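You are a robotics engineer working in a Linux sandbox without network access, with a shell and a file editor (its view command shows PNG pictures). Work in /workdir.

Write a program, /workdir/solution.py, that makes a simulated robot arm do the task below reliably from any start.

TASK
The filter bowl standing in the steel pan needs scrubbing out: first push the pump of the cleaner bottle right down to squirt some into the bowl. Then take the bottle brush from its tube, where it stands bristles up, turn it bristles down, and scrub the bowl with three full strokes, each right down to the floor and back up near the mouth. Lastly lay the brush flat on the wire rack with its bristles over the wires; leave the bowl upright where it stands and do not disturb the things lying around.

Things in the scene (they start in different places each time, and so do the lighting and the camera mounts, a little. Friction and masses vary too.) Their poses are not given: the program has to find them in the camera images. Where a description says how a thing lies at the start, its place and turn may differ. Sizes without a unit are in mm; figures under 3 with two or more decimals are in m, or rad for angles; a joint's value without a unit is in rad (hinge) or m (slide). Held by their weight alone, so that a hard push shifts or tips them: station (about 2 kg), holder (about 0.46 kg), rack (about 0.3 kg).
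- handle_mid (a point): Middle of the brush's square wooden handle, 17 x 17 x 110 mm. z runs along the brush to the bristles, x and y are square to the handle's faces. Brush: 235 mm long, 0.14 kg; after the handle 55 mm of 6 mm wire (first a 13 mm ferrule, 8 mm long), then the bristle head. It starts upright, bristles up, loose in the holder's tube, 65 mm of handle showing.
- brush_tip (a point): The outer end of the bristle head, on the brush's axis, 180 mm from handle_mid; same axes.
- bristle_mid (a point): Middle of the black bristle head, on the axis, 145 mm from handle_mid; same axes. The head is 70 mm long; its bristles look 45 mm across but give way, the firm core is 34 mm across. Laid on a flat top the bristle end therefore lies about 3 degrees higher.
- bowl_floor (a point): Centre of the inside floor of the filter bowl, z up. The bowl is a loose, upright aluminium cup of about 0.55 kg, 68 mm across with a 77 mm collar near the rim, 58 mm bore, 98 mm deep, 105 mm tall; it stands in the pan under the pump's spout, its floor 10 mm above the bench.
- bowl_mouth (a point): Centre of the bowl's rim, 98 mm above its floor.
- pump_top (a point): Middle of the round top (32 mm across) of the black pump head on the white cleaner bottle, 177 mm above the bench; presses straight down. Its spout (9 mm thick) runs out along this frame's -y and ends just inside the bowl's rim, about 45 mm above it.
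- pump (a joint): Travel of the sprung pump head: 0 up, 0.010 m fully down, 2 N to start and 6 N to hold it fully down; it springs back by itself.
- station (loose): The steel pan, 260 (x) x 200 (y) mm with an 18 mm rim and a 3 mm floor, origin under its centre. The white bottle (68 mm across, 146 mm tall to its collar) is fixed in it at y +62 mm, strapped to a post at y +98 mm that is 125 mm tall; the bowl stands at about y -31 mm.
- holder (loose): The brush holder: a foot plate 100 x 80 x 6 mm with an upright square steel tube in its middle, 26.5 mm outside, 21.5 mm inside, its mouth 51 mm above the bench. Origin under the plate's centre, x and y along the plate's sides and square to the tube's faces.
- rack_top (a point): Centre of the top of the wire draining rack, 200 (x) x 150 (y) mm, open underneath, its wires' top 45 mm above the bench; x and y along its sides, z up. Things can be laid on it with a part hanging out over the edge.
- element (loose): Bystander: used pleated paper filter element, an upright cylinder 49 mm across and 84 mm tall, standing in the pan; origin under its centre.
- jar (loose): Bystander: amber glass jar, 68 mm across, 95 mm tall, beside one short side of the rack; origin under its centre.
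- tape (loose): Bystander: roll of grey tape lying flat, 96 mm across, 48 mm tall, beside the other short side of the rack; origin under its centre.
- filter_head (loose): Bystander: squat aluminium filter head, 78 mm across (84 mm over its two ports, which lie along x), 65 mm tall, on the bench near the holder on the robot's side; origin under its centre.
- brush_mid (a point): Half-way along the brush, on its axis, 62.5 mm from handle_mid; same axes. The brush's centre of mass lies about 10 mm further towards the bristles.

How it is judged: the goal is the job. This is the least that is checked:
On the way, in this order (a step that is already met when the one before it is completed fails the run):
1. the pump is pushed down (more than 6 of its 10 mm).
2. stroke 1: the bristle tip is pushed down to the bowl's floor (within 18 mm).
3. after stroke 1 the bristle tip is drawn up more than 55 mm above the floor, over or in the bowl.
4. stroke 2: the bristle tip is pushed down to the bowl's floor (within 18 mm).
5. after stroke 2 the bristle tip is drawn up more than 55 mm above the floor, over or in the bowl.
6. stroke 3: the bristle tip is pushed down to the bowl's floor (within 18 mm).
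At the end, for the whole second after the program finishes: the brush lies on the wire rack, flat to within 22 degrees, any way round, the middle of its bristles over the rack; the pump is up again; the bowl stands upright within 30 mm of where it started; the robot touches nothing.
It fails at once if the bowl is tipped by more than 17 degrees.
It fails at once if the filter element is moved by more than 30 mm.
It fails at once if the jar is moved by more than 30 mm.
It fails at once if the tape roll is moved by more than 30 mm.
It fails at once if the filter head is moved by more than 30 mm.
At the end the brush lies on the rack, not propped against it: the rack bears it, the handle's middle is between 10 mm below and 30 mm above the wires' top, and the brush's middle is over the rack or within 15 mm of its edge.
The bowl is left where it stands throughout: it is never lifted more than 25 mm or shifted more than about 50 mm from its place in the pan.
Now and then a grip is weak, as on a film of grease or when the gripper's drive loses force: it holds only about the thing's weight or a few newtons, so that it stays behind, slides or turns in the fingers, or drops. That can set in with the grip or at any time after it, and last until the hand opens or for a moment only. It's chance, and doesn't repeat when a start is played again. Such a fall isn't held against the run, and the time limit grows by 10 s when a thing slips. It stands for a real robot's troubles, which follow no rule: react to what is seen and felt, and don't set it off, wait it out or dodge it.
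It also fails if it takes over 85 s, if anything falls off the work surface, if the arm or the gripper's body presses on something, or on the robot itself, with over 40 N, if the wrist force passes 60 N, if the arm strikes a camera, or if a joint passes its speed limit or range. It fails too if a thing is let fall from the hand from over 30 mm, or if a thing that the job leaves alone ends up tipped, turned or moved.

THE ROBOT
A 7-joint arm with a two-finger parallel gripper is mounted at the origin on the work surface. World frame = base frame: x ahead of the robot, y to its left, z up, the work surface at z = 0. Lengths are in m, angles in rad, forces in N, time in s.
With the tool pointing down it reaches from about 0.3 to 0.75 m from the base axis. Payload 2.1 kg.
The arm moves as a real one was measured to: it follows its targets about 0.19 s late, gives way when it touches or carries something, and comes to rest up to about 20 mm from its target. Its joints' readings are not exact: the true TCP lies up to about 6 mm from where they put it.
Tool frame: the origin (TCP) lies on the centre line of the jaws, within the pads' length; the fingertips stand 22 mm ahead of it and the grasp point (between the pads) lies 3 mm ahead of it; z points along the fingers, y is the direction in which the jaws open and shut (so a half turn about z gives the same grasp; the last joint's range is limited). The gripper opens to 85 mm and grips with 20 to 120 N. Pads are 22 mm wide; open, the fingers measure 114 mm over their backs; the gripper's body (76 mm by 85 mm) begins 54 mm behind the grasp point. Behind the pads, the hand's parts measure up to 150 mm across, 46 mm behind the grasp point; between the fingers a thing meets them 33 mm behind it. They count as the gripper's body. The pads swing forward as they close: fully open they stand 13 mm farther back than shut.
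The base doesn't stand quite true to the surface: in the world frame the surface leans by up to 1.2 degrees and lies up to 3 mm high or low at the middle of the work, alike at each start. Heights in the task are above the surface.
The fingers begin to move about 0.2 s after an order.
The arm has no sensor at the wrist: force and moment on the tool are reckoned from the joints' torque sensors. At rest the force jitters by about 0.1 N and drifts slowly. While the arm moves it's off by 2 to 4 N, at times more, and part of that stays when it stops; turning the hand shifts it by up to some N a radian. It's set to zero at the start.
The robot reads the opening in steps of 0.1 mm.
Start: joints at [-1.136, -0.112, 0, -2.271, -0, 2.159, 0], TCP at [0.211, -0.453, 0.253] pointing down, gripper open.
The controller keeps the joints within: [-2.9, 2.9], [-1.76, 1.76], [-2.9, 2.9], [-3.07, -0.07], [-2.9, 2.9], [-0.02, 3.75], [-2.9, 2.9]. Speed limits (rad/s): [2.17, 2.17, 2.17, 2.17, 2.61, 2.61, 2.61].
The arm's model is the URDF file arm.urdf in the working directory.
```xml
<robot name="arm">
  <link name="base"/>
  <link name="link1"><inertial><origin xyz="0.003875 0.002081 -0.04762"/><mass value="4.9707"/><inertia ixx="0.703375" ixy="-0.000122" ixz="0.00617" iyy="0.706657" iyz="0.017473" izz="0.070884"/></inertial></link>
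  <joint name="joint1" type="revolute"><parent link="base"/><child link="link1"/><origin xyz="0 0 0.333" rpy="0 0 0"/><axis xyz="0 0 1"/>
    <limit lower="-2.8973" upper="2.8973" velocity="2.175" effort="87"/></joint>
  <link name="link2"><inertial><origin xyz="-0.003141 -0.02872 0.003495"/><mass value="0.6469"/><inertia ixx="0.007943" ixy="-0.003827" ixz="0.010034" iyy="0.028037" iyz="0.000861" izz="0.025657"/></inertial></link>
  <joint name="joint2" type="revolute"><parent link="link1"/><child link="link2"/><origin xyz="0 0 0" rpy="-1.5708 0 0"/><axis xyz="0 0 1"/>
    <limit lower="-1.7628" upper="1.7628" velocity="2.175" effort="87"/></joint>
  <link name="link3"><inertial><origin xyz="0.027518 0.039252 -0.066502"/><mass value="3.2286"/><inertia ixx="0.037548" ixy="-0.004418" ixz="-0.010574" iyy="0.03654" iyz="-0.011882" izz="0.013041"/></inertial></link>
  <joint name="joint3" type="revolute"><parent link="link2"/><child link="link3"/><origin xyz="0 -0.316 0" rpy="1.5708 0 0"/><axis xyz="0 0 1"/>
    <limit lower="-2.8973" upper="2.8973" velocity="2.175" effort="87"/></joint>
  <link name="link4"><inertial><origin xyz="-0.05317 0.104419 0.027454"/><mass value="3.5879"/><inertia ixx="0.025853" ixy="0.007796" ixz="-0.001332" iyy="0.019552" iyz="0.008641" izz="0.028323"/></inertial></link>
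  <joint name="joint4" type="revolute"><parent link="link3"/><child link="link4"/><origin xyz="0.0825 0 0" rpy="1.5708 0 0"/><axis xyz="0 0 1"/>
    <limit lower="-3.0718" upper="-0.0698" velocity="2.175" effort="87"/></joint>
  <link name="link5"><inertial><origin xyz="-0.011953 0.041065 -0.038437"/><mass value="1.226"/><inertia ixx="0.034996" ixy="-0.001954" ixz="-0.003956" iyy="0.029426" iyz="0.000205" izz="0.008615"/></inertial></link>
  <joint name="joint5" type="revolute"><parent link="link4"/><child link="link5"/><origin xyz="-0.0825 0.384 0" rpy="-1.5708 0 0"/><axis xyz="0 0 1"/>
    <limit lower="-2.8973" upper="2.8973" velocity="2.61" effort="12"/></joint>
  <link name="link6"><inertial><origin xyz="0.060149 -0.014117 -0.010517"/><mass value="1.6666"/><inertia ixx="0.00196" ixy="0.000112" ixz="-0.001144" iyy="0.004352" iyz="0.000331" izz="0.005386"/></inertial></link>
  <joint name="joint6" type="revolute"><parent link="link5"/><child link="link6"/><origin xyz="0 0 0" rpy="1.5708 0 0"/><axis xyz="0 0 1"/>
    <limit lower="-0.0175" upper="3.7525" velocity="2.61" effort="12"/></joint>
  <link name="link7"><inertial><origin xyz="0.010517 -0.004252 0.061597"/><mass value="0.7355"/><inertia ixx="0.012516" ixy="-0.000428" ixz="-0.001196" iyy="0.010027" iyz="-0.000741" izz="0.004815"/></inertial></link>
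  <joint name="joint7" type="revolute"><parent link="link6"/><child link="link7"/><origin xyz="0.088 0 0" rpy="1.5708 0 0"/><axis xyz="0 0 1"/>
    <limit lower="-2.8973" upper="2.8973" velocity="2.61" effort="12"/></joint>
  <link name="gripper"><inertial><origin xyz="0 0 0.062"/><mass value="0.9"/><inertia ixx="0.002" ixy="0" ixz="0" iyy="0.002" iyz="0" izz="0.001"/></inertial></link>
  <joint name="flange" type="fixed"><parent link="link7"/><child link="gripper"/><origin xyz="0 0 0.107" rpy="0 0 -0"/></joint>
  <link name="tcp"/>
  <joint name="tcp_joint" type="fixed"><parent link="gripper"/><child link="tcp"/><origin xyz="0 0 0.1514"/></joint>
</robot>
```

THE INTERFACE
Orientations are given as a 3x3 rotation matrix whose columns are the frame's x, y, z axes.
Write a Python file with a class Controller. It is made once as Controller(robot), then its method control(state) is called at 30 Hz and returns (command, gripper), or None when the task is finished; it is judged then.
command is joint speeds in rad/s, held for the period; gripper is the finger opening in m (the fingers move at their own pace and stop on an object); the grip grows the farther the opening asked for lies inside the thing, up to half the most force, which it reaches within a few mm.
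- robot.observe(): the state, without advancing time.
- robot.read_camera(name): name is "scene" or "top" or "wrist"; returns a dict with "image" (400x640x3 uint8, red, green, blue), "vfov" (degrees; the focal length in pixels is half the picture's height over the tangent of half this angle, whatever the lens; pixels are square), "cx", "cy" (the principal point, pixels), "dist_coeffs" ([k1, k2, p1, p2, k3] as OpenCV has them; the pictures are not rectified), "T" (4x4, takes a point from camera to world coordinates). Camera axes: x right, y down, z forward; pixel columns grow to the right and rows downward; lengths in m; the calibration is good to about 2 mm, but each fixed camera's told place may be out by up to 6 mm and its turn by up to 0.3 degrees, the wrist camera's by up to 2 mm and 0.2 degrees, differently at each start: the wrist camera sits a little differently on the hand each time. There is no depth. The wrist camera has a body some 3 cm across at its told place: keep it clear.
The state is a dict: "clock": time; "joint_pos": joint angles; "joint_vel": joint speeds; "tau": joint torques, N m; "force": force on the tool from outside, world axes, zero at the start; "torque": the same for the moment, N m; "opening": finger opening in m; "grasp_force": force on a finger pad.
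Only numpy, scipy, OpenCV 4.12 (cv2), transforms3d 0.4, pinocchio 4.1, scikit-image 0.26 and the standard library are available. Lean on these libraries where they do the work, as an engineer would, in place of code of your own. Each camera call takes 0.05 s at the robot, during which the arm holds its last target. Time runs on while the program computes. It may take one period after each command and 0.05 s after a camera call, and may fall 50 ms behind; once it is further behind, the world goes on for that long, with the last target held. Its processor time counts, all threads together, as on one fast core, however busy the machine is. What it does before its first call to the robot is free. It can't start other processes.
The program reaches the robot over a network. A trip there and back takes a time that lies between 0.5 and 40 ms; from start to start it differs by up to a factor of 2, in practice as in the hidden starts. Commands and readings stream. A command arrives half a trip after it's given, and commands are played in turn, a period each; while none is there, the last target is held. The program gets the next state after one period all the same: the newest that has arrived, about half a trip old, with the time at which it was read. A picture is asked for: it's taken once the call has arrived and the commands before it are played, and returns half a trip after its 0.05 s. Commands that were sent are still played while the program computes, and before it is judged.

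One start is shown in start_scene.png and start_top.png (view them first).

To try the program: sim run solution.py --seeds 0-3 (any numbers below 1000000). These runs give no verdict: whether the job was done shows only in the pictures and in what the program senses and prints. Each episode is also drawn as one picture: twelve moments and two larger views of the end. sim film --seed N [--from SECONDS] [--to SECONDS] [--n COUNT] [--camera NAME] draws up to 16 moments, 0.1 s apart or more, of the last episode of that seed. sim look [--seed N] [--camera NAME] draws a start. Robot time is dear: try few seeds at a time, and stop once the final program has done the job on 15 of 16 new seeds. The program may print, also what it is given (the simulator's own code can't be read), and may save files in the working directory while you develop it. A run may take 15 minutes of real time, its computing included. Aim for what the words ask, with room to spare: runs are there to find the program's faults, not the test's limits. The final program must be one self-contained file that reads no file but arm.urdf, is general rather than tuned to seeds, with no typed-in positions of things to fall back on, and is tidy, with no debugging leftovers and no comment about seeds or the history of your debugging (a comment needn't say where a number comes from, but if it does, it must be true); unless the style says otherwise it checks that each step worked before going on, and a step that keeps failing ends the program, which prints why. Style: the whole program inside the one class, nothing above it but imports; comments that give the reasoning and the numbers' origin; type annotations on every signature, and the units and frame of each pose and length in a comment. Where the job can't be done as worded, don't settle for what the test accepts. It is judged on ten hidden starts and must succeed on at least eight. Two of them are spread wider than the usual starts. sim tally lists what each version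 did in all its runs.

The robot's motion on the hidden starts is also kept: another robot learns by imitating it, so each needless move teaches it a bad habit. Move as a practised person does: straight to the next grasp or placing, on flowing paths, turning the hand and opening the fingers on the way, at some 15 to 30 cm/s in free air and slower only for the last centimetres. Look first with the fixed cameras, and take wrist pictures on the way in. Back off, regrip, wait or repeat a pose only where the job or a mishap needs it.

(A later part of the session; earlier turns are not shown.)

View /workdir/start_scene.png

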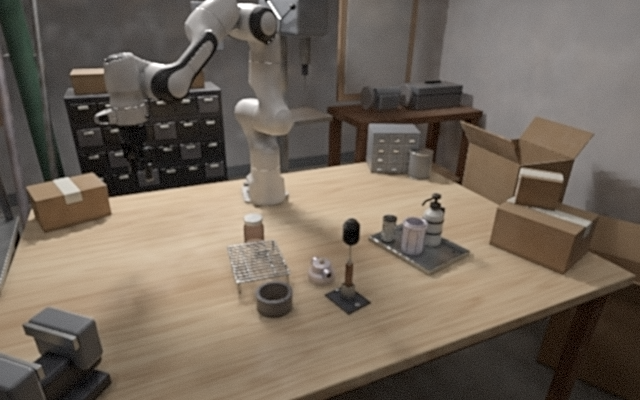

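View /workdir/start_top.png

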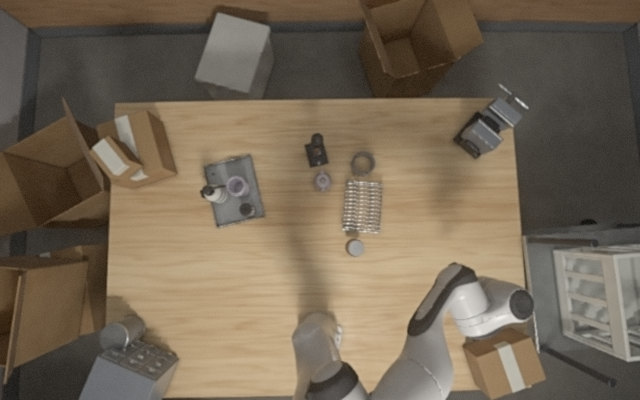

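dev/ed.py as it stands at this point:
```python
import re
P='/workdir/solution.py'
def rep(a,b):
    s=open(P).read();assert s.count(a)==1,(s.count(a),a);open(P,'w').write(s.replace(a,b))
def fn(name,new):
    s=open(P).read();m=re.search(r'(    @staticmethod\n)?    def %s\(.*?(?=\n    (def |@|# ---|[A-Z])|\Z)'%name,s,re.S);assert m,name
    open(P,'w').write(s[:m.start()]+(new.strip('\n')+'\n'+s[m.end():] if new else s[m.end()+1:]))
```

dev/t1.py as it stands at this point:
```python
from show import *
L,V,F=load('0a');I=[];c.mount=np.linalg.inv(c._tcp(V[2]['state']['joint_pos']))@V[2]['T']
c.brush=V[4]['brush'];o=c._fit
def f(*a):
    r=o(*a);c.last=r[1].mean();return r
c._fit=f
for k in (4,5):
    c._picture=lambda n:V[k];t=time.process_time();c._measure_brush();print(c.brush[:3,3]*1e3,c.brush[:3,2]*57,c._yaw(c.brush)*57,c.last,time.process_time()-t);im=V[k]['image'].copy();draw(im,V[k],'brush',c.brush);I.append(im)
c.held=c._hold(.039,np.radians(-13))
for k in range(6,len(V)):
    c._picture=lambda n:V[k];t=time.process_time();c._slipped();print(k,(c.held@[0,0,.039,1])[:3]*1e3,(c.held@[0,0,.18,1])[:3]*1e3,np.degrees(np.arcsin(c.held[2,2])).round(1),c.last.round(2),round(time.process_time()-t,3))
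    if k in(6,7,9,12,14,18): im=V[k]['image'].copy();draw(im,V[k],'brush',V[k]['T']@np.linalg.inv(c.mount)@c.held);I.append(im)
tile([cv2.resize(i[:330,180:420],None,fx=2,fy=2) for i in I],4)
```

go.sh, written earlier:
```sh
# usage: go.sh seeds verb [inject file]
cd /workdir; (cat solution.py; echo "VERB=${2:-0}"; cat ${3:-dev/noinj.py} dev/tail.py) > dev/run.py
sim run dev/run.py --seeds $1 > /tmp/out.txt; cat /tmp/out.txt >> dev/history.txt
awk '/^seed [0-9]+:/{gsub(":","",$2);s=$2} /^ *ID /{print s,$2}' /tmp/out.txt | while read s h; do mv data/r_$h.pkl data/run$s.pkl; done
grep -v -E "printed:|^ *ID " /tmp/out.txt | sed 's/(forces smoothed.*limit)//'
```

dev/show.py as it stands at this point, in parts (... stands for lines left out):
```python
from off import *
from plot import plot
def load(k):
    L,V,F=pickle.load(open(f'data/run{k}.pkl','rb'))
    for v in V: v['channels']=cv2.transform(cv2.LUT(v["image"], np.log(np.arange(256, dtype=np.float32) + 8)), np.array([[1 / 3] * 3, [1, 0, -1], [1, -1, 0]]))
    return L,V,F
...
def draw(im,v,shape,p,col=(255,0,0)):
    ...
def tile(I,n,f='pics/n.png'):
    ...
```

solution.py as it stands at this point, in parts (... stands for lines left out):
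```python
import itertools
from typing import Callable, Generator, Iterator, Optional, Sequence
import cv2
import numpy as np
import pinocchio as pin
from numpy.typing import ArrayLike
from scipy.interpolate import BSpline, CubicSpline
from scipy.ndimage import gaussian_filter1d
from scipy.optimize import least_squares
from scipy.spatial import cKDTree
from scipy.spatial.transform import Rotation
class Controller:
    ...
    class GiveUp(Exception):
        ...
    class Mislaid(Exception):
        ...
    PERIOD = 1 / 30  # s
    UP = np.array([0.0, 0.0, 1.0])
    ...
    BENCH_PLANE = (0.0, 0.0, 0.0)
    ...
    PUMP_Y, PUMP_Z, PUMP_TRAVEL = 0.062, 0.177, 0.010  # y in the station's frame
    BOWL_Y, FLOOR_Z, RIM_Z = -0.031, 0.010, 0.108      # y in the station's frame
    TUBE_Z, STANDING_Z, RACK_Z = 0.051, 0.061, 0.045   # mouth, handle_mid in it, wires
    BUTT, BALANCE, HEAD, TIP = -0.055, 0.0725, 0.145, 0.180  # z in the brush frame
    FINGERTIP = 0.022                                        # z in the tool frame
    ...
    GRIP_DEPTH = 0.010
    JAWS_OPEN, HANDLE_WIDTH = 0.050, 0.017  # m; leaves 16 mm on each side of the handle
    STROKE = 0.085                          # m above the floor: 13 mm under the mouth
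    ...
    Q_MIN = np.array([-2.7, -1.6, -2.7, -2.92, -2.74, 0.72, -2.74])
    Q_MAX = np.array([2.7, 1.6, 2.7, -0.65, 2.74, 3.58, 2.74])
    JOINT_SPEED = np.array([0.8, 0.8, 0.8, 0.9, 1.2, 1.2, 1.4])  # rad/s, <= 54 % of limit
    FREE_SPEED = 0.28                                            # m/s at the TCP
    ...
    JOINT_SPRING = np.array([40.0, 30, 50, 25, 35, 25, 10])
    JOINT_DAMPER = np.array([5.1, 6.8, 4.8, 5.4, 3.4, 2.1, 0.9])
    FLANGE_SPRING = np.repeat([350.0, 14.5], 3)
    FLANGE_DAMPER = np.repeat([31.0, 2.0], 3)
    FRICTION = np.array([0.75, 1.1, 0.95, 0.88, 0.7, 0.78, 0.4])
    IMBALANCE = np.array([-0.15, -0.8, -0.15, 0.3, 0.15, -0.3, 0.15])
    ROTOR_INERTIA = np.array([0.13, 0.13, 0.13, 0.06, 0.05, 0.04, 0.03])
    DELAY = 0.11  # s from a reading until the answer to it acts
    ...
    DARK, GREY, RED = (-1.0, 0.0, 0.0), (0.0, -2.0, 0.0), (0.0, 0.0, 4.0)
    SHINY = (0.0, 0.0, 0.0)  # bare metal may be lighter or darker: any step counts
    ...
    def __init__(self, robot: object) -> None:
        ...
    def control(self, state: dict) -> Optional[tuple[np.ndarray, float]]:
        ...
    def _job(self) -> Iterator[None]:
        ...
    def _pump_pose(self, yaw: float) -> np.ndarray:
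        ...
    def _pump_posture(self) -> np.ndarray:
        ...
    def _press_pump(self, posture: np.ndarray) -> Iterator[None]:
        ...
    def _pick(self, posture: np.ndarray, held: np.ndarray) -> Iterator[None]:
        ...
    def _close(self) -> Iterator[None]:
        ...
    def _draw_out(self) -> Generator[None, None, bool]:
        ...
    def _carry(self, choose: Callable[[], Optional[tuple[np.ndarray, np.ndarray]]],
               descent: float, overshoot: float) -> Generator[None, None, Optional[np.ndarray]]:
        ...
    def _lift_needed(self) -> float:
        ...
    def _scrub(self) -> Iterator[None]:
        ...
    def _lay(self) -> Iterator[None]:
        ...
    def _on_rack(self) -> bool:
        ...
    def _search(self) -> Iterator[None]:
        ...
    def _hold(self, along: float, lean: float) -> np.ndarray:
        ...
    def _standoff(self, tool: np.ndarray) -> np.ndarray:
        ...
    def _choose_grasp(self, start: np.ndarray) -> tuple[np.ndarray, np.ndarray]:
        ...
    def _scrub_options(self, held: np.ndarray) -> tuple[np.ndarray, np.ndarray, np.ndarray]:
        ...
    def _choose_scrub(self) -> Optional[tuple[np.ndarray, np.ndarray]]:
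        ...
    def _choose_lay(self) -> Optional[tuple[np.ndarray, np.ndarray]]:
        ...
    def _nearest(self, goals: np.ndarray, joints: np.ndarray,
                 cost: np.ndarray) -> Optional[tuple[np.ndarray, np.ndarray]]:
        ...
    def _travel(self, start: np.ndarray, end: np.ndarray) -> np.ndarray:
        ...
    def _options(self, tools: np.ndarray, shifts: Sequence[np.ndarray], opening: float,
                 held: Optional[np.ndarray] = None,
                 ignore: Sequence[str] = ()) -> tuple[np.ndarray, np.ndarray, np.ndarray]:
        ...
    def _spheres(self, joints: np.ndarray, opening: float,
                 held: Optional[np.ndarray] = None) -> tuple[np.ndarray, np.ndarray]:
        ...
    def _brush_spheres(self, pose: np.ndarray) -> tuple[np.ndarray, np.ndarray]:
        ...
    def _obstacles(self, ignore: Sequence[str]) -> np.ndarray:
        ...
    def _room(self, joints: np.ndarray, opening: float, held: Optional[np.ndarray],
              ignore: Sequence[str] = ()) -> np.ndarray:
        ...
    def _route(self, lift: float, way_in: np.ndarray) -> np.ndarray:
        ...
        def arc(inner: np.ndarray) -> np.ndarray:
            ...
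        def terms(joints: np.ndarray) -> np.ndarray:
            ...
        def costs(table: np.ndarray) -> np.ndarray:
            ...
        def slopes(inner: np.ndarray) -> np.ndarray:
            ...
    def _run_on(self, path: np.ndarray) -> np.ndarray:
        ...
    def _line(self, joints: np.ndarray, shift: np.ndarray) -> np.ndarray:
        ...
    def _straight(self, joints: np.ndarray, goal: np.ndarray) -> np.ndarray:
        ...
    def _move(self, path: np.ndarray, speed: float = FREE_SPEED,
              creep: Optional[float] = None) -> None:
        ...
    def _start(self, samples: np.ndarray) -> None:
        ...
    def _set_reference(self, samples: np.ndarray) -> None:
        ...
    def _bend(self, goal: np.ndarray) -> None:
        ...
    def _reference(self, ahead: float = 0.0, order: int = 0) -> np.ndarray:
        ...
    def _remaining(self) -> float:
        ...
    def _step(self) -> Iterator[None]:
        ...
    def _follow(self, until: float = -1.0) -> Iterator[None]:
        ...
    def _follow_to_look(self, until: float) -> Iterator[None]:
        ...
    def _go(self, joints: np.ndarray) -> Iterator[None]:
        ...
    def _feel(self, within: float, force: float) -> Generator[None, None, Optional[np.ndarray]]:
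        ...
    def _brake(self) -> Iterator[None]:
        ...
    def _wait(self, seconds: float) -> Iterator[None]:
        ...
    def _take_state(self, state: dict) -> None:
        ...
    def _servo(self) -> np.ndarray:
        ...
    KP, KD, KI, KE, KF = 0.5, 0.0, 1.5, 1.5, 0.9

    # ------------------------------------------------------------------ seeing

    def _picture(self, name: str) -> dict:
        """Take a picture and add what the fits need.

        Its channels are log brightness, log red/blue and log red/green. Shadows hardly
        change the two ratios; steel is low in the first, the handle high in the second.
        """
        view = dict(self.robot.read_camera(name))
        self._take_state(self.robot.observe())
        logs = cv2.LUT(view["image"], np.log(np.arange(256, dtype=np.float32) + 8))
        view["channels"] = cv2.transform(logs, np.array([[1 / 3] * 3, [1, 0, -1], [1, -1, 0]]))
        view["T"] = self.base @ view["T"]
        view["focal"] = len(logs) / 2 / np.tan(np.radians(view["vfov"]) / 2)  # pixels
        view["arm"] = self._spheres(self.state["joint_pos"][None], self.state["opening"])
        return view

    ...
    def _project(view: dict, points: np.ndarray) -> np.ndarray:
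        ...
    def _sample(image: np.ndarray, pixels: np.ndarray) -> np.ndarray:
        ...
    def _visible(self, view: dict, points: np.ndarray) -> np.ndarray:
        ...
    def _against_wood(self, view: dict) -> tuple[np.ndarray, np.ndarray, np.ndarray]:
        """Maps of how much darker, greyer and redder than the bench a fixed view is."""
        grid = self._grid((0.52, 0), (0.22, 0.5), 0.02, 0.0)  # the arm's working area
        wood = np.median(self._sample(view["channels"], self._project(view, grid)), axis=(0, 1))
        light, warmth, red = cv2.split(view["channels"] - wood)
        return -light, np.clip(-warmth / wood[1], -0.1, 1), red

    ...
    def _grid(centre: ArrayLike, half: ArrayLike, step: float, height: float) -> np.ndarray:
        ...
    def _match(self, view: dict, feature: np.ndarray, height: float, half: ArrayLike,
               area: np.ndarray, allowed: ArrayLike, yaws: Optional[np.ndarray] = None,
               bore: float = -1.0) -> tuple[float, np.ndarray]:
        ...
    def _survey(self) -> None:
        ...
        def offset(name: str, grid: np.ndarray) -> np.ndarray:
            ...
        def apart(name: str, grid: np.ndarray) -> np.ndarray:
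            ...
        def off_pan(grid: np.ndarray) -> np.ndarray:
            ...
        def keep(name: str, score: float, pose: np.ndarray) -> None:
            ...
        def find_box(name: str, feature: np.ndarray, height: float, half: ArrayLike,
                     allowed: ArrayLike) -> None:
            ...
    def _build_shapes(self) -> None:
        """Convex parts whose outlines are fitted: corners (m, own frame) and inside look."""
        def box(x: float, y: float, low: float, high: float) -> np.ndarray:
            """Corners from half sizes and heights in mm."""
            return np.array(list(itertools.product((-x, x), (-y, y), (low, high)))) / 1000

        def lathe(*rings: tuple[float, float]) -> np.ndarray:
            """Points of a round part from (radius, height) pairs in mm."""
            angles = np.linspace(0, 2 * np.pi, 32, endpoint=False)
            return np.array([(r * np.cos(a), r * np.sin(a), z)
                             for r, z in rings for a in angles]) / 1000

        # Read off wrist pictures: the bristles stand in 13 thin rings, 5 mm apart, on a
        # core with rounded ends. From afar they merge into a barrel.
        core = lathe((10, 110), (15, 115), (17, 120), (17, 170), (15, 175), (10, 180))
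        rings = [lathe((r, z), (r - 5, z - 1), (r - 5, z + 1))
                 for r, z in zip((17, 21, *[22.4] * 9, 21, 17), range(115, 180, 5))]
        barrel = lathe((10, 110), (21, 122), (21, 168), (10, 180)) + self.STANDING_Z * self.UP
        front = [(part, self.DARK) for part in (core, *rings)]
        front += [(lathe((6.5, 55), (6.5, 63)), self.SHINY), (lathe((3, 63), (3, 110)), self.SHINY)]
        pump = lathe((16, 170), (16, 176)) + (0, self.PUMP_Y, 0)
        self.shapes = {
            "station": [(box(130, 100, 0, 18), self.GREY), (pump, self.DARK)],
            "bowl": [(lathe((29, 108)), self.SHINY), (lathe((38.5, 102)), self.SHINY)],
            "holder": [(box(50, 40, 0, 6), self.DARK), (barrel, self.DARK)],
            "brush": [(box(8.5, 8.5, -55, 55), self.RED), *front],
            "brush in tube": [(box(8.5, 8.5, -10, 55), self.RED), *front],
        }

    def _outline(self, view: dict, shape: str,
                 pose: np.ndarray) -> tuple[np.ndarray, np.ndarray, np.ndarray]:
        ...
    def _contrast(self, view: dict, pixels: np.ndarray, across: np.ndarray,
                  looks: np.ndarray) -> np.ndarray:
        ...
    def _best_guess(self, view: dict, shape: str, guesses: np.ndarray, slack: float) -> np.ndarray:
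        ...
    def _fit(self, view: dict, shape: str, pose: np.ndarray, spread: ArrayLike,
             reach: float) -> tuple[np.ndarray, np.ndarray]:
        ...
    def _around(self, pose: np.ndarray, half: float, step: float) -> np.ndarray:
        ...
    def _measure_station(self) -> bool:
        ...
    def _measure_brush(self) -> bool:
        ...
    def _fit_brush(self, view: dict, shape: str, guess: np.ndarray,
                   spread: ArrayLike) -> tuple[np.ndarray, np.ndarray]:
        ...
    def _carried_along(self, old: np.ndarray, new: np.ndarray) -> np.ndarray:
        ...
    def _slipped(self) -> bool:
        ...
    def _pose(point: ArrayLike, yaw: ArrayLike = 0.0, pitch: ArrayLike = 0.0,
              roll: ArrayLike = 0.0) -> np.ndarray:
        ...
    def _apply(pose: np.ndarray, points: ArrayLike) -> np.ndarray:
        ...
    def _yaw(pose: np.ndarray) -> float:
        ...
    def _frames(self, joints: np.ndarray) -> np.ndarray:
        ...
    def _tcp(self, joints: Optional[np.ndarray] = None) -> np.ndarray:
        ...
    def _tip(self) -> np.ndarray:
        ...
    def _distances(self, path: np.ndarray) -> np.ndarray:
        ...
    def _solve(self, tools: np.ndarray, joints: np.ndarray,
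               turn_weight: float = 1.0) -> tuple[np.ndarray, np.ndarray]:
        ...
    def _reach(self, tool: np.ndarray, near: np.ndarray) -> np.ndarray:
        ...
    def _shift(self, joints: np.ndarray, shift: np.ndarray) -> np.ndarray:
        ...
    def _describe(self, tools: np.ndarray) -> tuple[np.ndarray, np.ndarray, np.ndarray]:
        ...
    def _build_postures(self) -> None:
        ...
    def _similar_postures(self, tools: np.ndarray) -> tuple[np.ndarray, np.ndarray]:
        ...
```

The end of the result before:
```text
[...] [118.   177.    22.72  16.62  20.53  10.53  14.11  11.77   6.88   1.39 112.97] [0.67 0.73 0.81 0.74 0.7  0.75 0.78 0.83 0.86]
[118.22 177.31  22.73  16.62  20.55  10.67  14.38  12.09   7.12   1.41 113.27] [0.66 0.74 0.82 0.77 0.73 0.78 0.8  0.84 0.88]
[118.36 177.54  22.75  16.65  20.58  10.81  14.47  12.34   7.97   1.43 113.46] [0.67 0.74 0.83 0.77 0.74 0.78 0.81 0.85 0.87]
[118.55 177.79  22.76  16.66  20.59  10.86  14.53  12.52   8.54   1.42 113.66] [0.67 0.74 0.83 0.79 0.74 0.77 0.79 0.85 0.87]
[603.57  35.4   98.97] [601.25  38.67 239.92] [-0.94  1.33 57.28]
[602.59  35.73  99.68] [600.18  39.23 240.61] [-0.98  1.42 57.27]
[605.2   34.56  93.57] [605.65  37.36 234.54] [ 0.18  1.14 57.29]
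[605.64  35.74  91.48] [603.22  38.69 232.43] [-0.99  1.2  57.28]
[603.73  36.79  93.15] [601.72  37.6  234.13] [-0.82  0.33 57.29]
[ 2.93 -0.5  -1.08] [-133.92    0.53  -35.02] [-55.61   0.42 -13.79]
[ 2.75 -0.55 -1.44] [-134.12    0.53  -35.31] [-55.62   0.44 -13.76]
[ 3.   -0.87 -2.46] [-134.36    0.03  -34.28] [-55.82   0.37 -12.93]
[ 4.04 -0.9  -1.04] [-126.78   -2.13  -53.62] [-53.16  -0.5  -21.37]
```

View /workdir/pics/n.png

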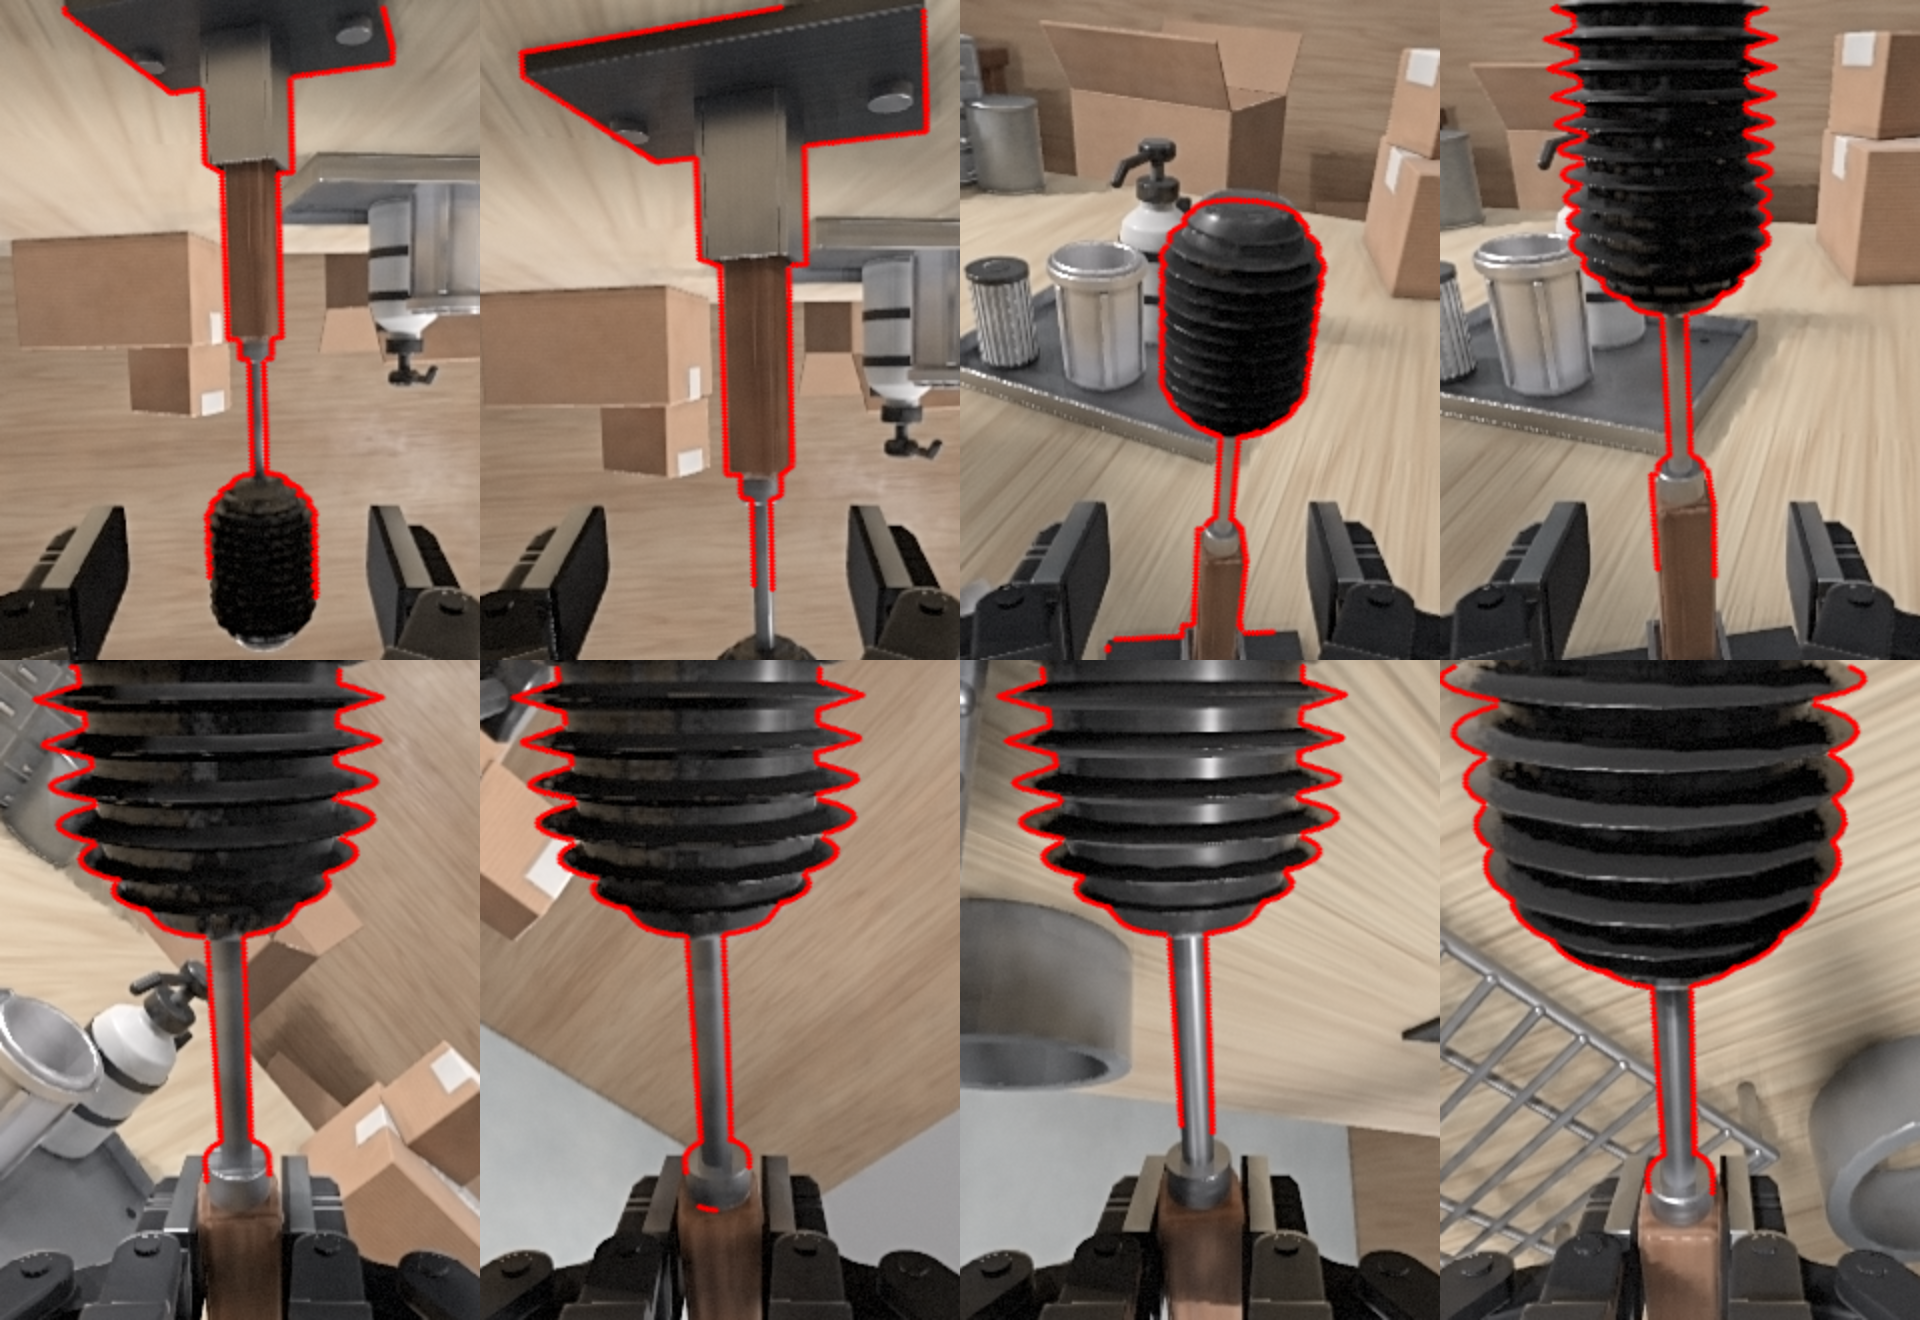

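```bash
cd /workdir; python - <<'E'
import sys;sys.path.insert(0,'/workdir/dev')
from ed import *
rep('''lathe((10, 110), (15, 115), (17, 120), (17, 170), (15, 175), (10, 180))''','''lathe((10.8, 111), (17, 120), (17, 170), (15, 176), (11, 180))''')
rep('''(r - 5, z - 1), (r - 5, z + 1))
                 for r, z in zip((17, 21, *[22.4] * 9, 21, 17), range(115, 180, 5))]''','''(r - 5, z - 1.4), (r - 5, z + 1.4)) for r, z in
                 zip((16.6, 20.6, *[22.7] * 9, 20.6, 16.6), np.linspace(116, 175.3, 13))]''')
rep('''        front += [(lathe((6.5, 55), (6.5, 63)), self.SHINY), (lathe((3, 63), (3, 110)), self.SHINY)]''','''        front += [(lathe((6.2, 53), (6.2, 60.5)), self.SHINY),
                  (lathe((2.8, 60.5), (2.8, 111)), self.SHINY)]''')
rep("box(8.5, 8.5, -55, 55)","box(8.2, 8.2, -55, 53)");rep("box(8.5, 8.5, -10, 55)","box(8.2, 8.2, -10, 53)")
rep('''        view["channels"] = cv2.transform(logs, np.array([[1 / 3] * 3, [1, 0, -1], [1, -1, 0]]))
''','''        view["channels"] = cv2.transform(logs, np.array([[0.0, 0, 0], [1, 0, -1], [1, -1, 0]]))
        view["channels"][..., 0] = cv2.cvtColor(view["image"], cv2.COLOR_RGB2GRAY) / 70 + 0.1
''')
rep("are log brightness,","are brightness,")
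rep('''cv2.split(view["channels"] - wood)
        return -light, np.clip(-warmth / wood[1], -0.1, 1), red''','''cv2.split(view["channels"])
        return np.log(wood[0] / light), np.clip(1 - warmth / wood[1], -0.1, 1), red - wood[2]''')
E
sed -i "s/^    return L,V,F/    for v in V: v['channels'][...,0]=cv2.cvtColor(v['image'],cv2.COLOR_RGB2GRAY)\/70+.1\n    return L,V,F/" dev/show.py; python dev/t1.py | head -11; bash dev/go.sh 0-1 1; python dev/show.py 1
```

View /workdir/pics/n.png

View /workdir/pics/m.png

```text
[606.32  35.56  55.5 ] [-0.91  0.63 56.99] 23.200734420382602 0.925 0.0293886929999998
[604.03  37.53  56.68] [-0.72 -0.05 57.  ] 22.665266700451443 0.8787185354691075 0.02457240900000013
The brush slipped in the fingers, 14 mm at its tip.
6 [ 0.24  0.03 -1.01] [-136.35    0.29  -36.01] -14.4 0.88 0.029
7 [ 0.3  -0.15 -1.74] [-136.46    0.49  -36.08] -14.1 0.92 0.024
8 [ 0.18 -0.18 -1.42] [-136.57    0.48  -35.75] -14.1 0.86 0.027
9 [ 0.25 -0.34 -1.92] [-136.57    0.49  -36.02] -14.0 0.92 0.029
10 [ 0.19 -0.23 -1.78] [-136.64    0.45  -35.79] -14.0 0.89 0.022
11 [ 0.37 -0.36 -2.42] [-136.75    0.22  -35.26] -13.5 0.87 0.021
12 [ 0.49 -0.75 -2.97] [-136.83   -0.    -34.97] -13.1 0.96 0.03
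The brush slipped in the fingers, 21 mm at its tip.
seed 0: stopped at 18.30 s: the arm or the gripper's body pressed on something with over 40 N (arm wrist2 on bench_c0) (18.3 s, 1.44 s of it while the program computed)
  peaks : {'wrist_N': 14.99, 'joint_speed': 0.49}
    0.2 holder 0.96 [608.   36.6   0. ] [24.5  0.   0. ]
    3.8 station 0.83 [430.1 320.    2.8] [-3.5  0.   0. ]
    3.8 bowl 0.84 [424.2 291.3   2.8] [-3.5  0.   0. ]
    5.0 feel [-5.7 -2.5 13.4] z -11.1
    7.8 brush in tube 0.92 [606.2  35.3  56. ] [26.6 -0.6 -0.7]
    8.2 brush in tube 0.89 [603.9  37.3  56.7] [25.6 -0.7 -0.3]
    10.7 held tip [-138.4    0.2  -22.8] lean -12.7 open 16.1 gf 58 tipz 312.3 cpu 0.030
    11.4 held tip [-138.7    0.1  -23.3] lean -12.9 open 16.1 gf 58 tipz 200.8 cpu 0.028
    12.2 held tip [-138.9    0.6  -22.7] lean -11.9 open 16.1 gf 58 tipz 148.6 cpu 0.029
    13.6 feel [-1.5 -1.5  5.2] z 10.7
    13.7 held tip [-138.9    0.6  -22.7] lean -11.9 open 16.1 gf 59 tipz 10.6 cpu 0.425
    15.0 held tip [-138.9    0.8  -22.7] lean -12.2 open 16.1 gf 58 tipz 96.9 cpu 0.028
    16.3 feel [-0.7  0.4  5.8] z 10.6
    The brush slipped in the fingers, 47 mm at its tip.
    16.3 held tip [-101.7    1.1  -50.8] lean -31.7 open 16.1 gf 59 tipz 40.1 cpu 0.427
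    17.5 held tip [-101.7    1.1  -50.8] lean -31.7 open 16.1 gf 59 tipz 93.7 cpu 0.419
seed 1: ran (24.4 s, 1.68 s of it while the program computed)
  peaks : {'wrist_N': 16.83, 'joint_speed': 0.61}
    0.2 holder 1.00 [603.7 119.6   0. ] [-2.  0.  0.]
    2.2 station 0.73 [ 443.9 -182.2    4.7] [27.6  0.   0. ]
    2.2 bowl 0.73 [ 461.7 -208.6    4.7] [27.6  0.   0. ]
    3.3 feel [-5.5  0.6 14.7] z -10.6
    5.6 brush in tube 0.59 [609.7 102.8  60.4] [-2.3 -1.4 -0.9]
    6.0 brush in tube 0.89 [609.1 112.1  56.9] [ 3.1 -0.9 -0.9]
    The brush slipped in the fingers, 9 mm at its tip.
    8.7 held tip [-142.1    2.2   -5.7] lean -3.1 open 16.2 gf 63 tipz 321.8 cpu 0.029
    9.9 held tip [-142.3    3.4   -5.5] lean -3.1 open 16.2 gf 63 tipz 220.8 cpu 0.032
    10.3 held tip [-142.4    3.2   -3.7] lean -1.7 open 16.2 gf 63 tipz 193.4 cpu 0.030
    10.8 held tip [-142.5    3.2   -3.6] lean -1.5 open 16.2 gf 63 tipz 150.4 cpu 0.031
    12.0 feel [-1.4 -2.   8.4] z 12.5
    12.1 held tip [-142.5    3.2   -3.6] lean -1.5 open 16.2 gf 63 tipz 12.7 cpu 0.427
    13.4 held tip [-142.5    3.2   -3.4] lean -1.5 open 16.2 gf 63 tipz 98.5 cpu 0.023
    14.6 feel [-1.4 -0.5  8.5] z 12.4
    14.6 held tip [-142.5    3.2   -3.4] lean -1.5 open 16.2 gf 63 tipz 12.6 cpu 0.414
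    16.0 held tip [-142.5    3.1   -3.8] lean -1.6 open 16.2 gf 63 tipz 98.6 cpu 0.028
    17.1 feel [ 0.8 -0.9  5. ] z 12.4
    17.2 held tip [-142.5    3.1   -3.8] lean -1.6 open 16.2 gf 63 tipz 12.6 cpu 0.429
    19.4 held tip [-142.3    3.1   -3.4] lean -1.1 open 16.2 gf 63 tipz 202.1 cpu 0.027
    20.3 held tip [-142.2    2.9   -3.1] lean -1.3 open 16.2 gf 63 tipz 229.3 cpu 0.030
    21.3 held tip [-142.3    2.9   -2.9] lean -1.2 open 16.2 gf 62 tipz 115.2 cpu 0.026
    21.7 feel [-3.6 -2.7 18.2] z 75.1
    21.8 held tip [-142.4    2.8   -3. ] lean -1.5 open 16.2 gf 63 tipz 75.4 cpu 0.029
    23.0 brush 0.82 [583.5 381.7  60.6] [-42.   85.6 106.4]
    Done: pumped, scrubbed three strokes, brush on the rack.
seed 0 drawn, picture: /workdir/pics/film_29_0.png
seed 1 drawn, picture: /workdir/pics/film_29_1.png
2 run
mv: cannot stat 'data/r_b9d2bfda.pkl': No such file or directory
```

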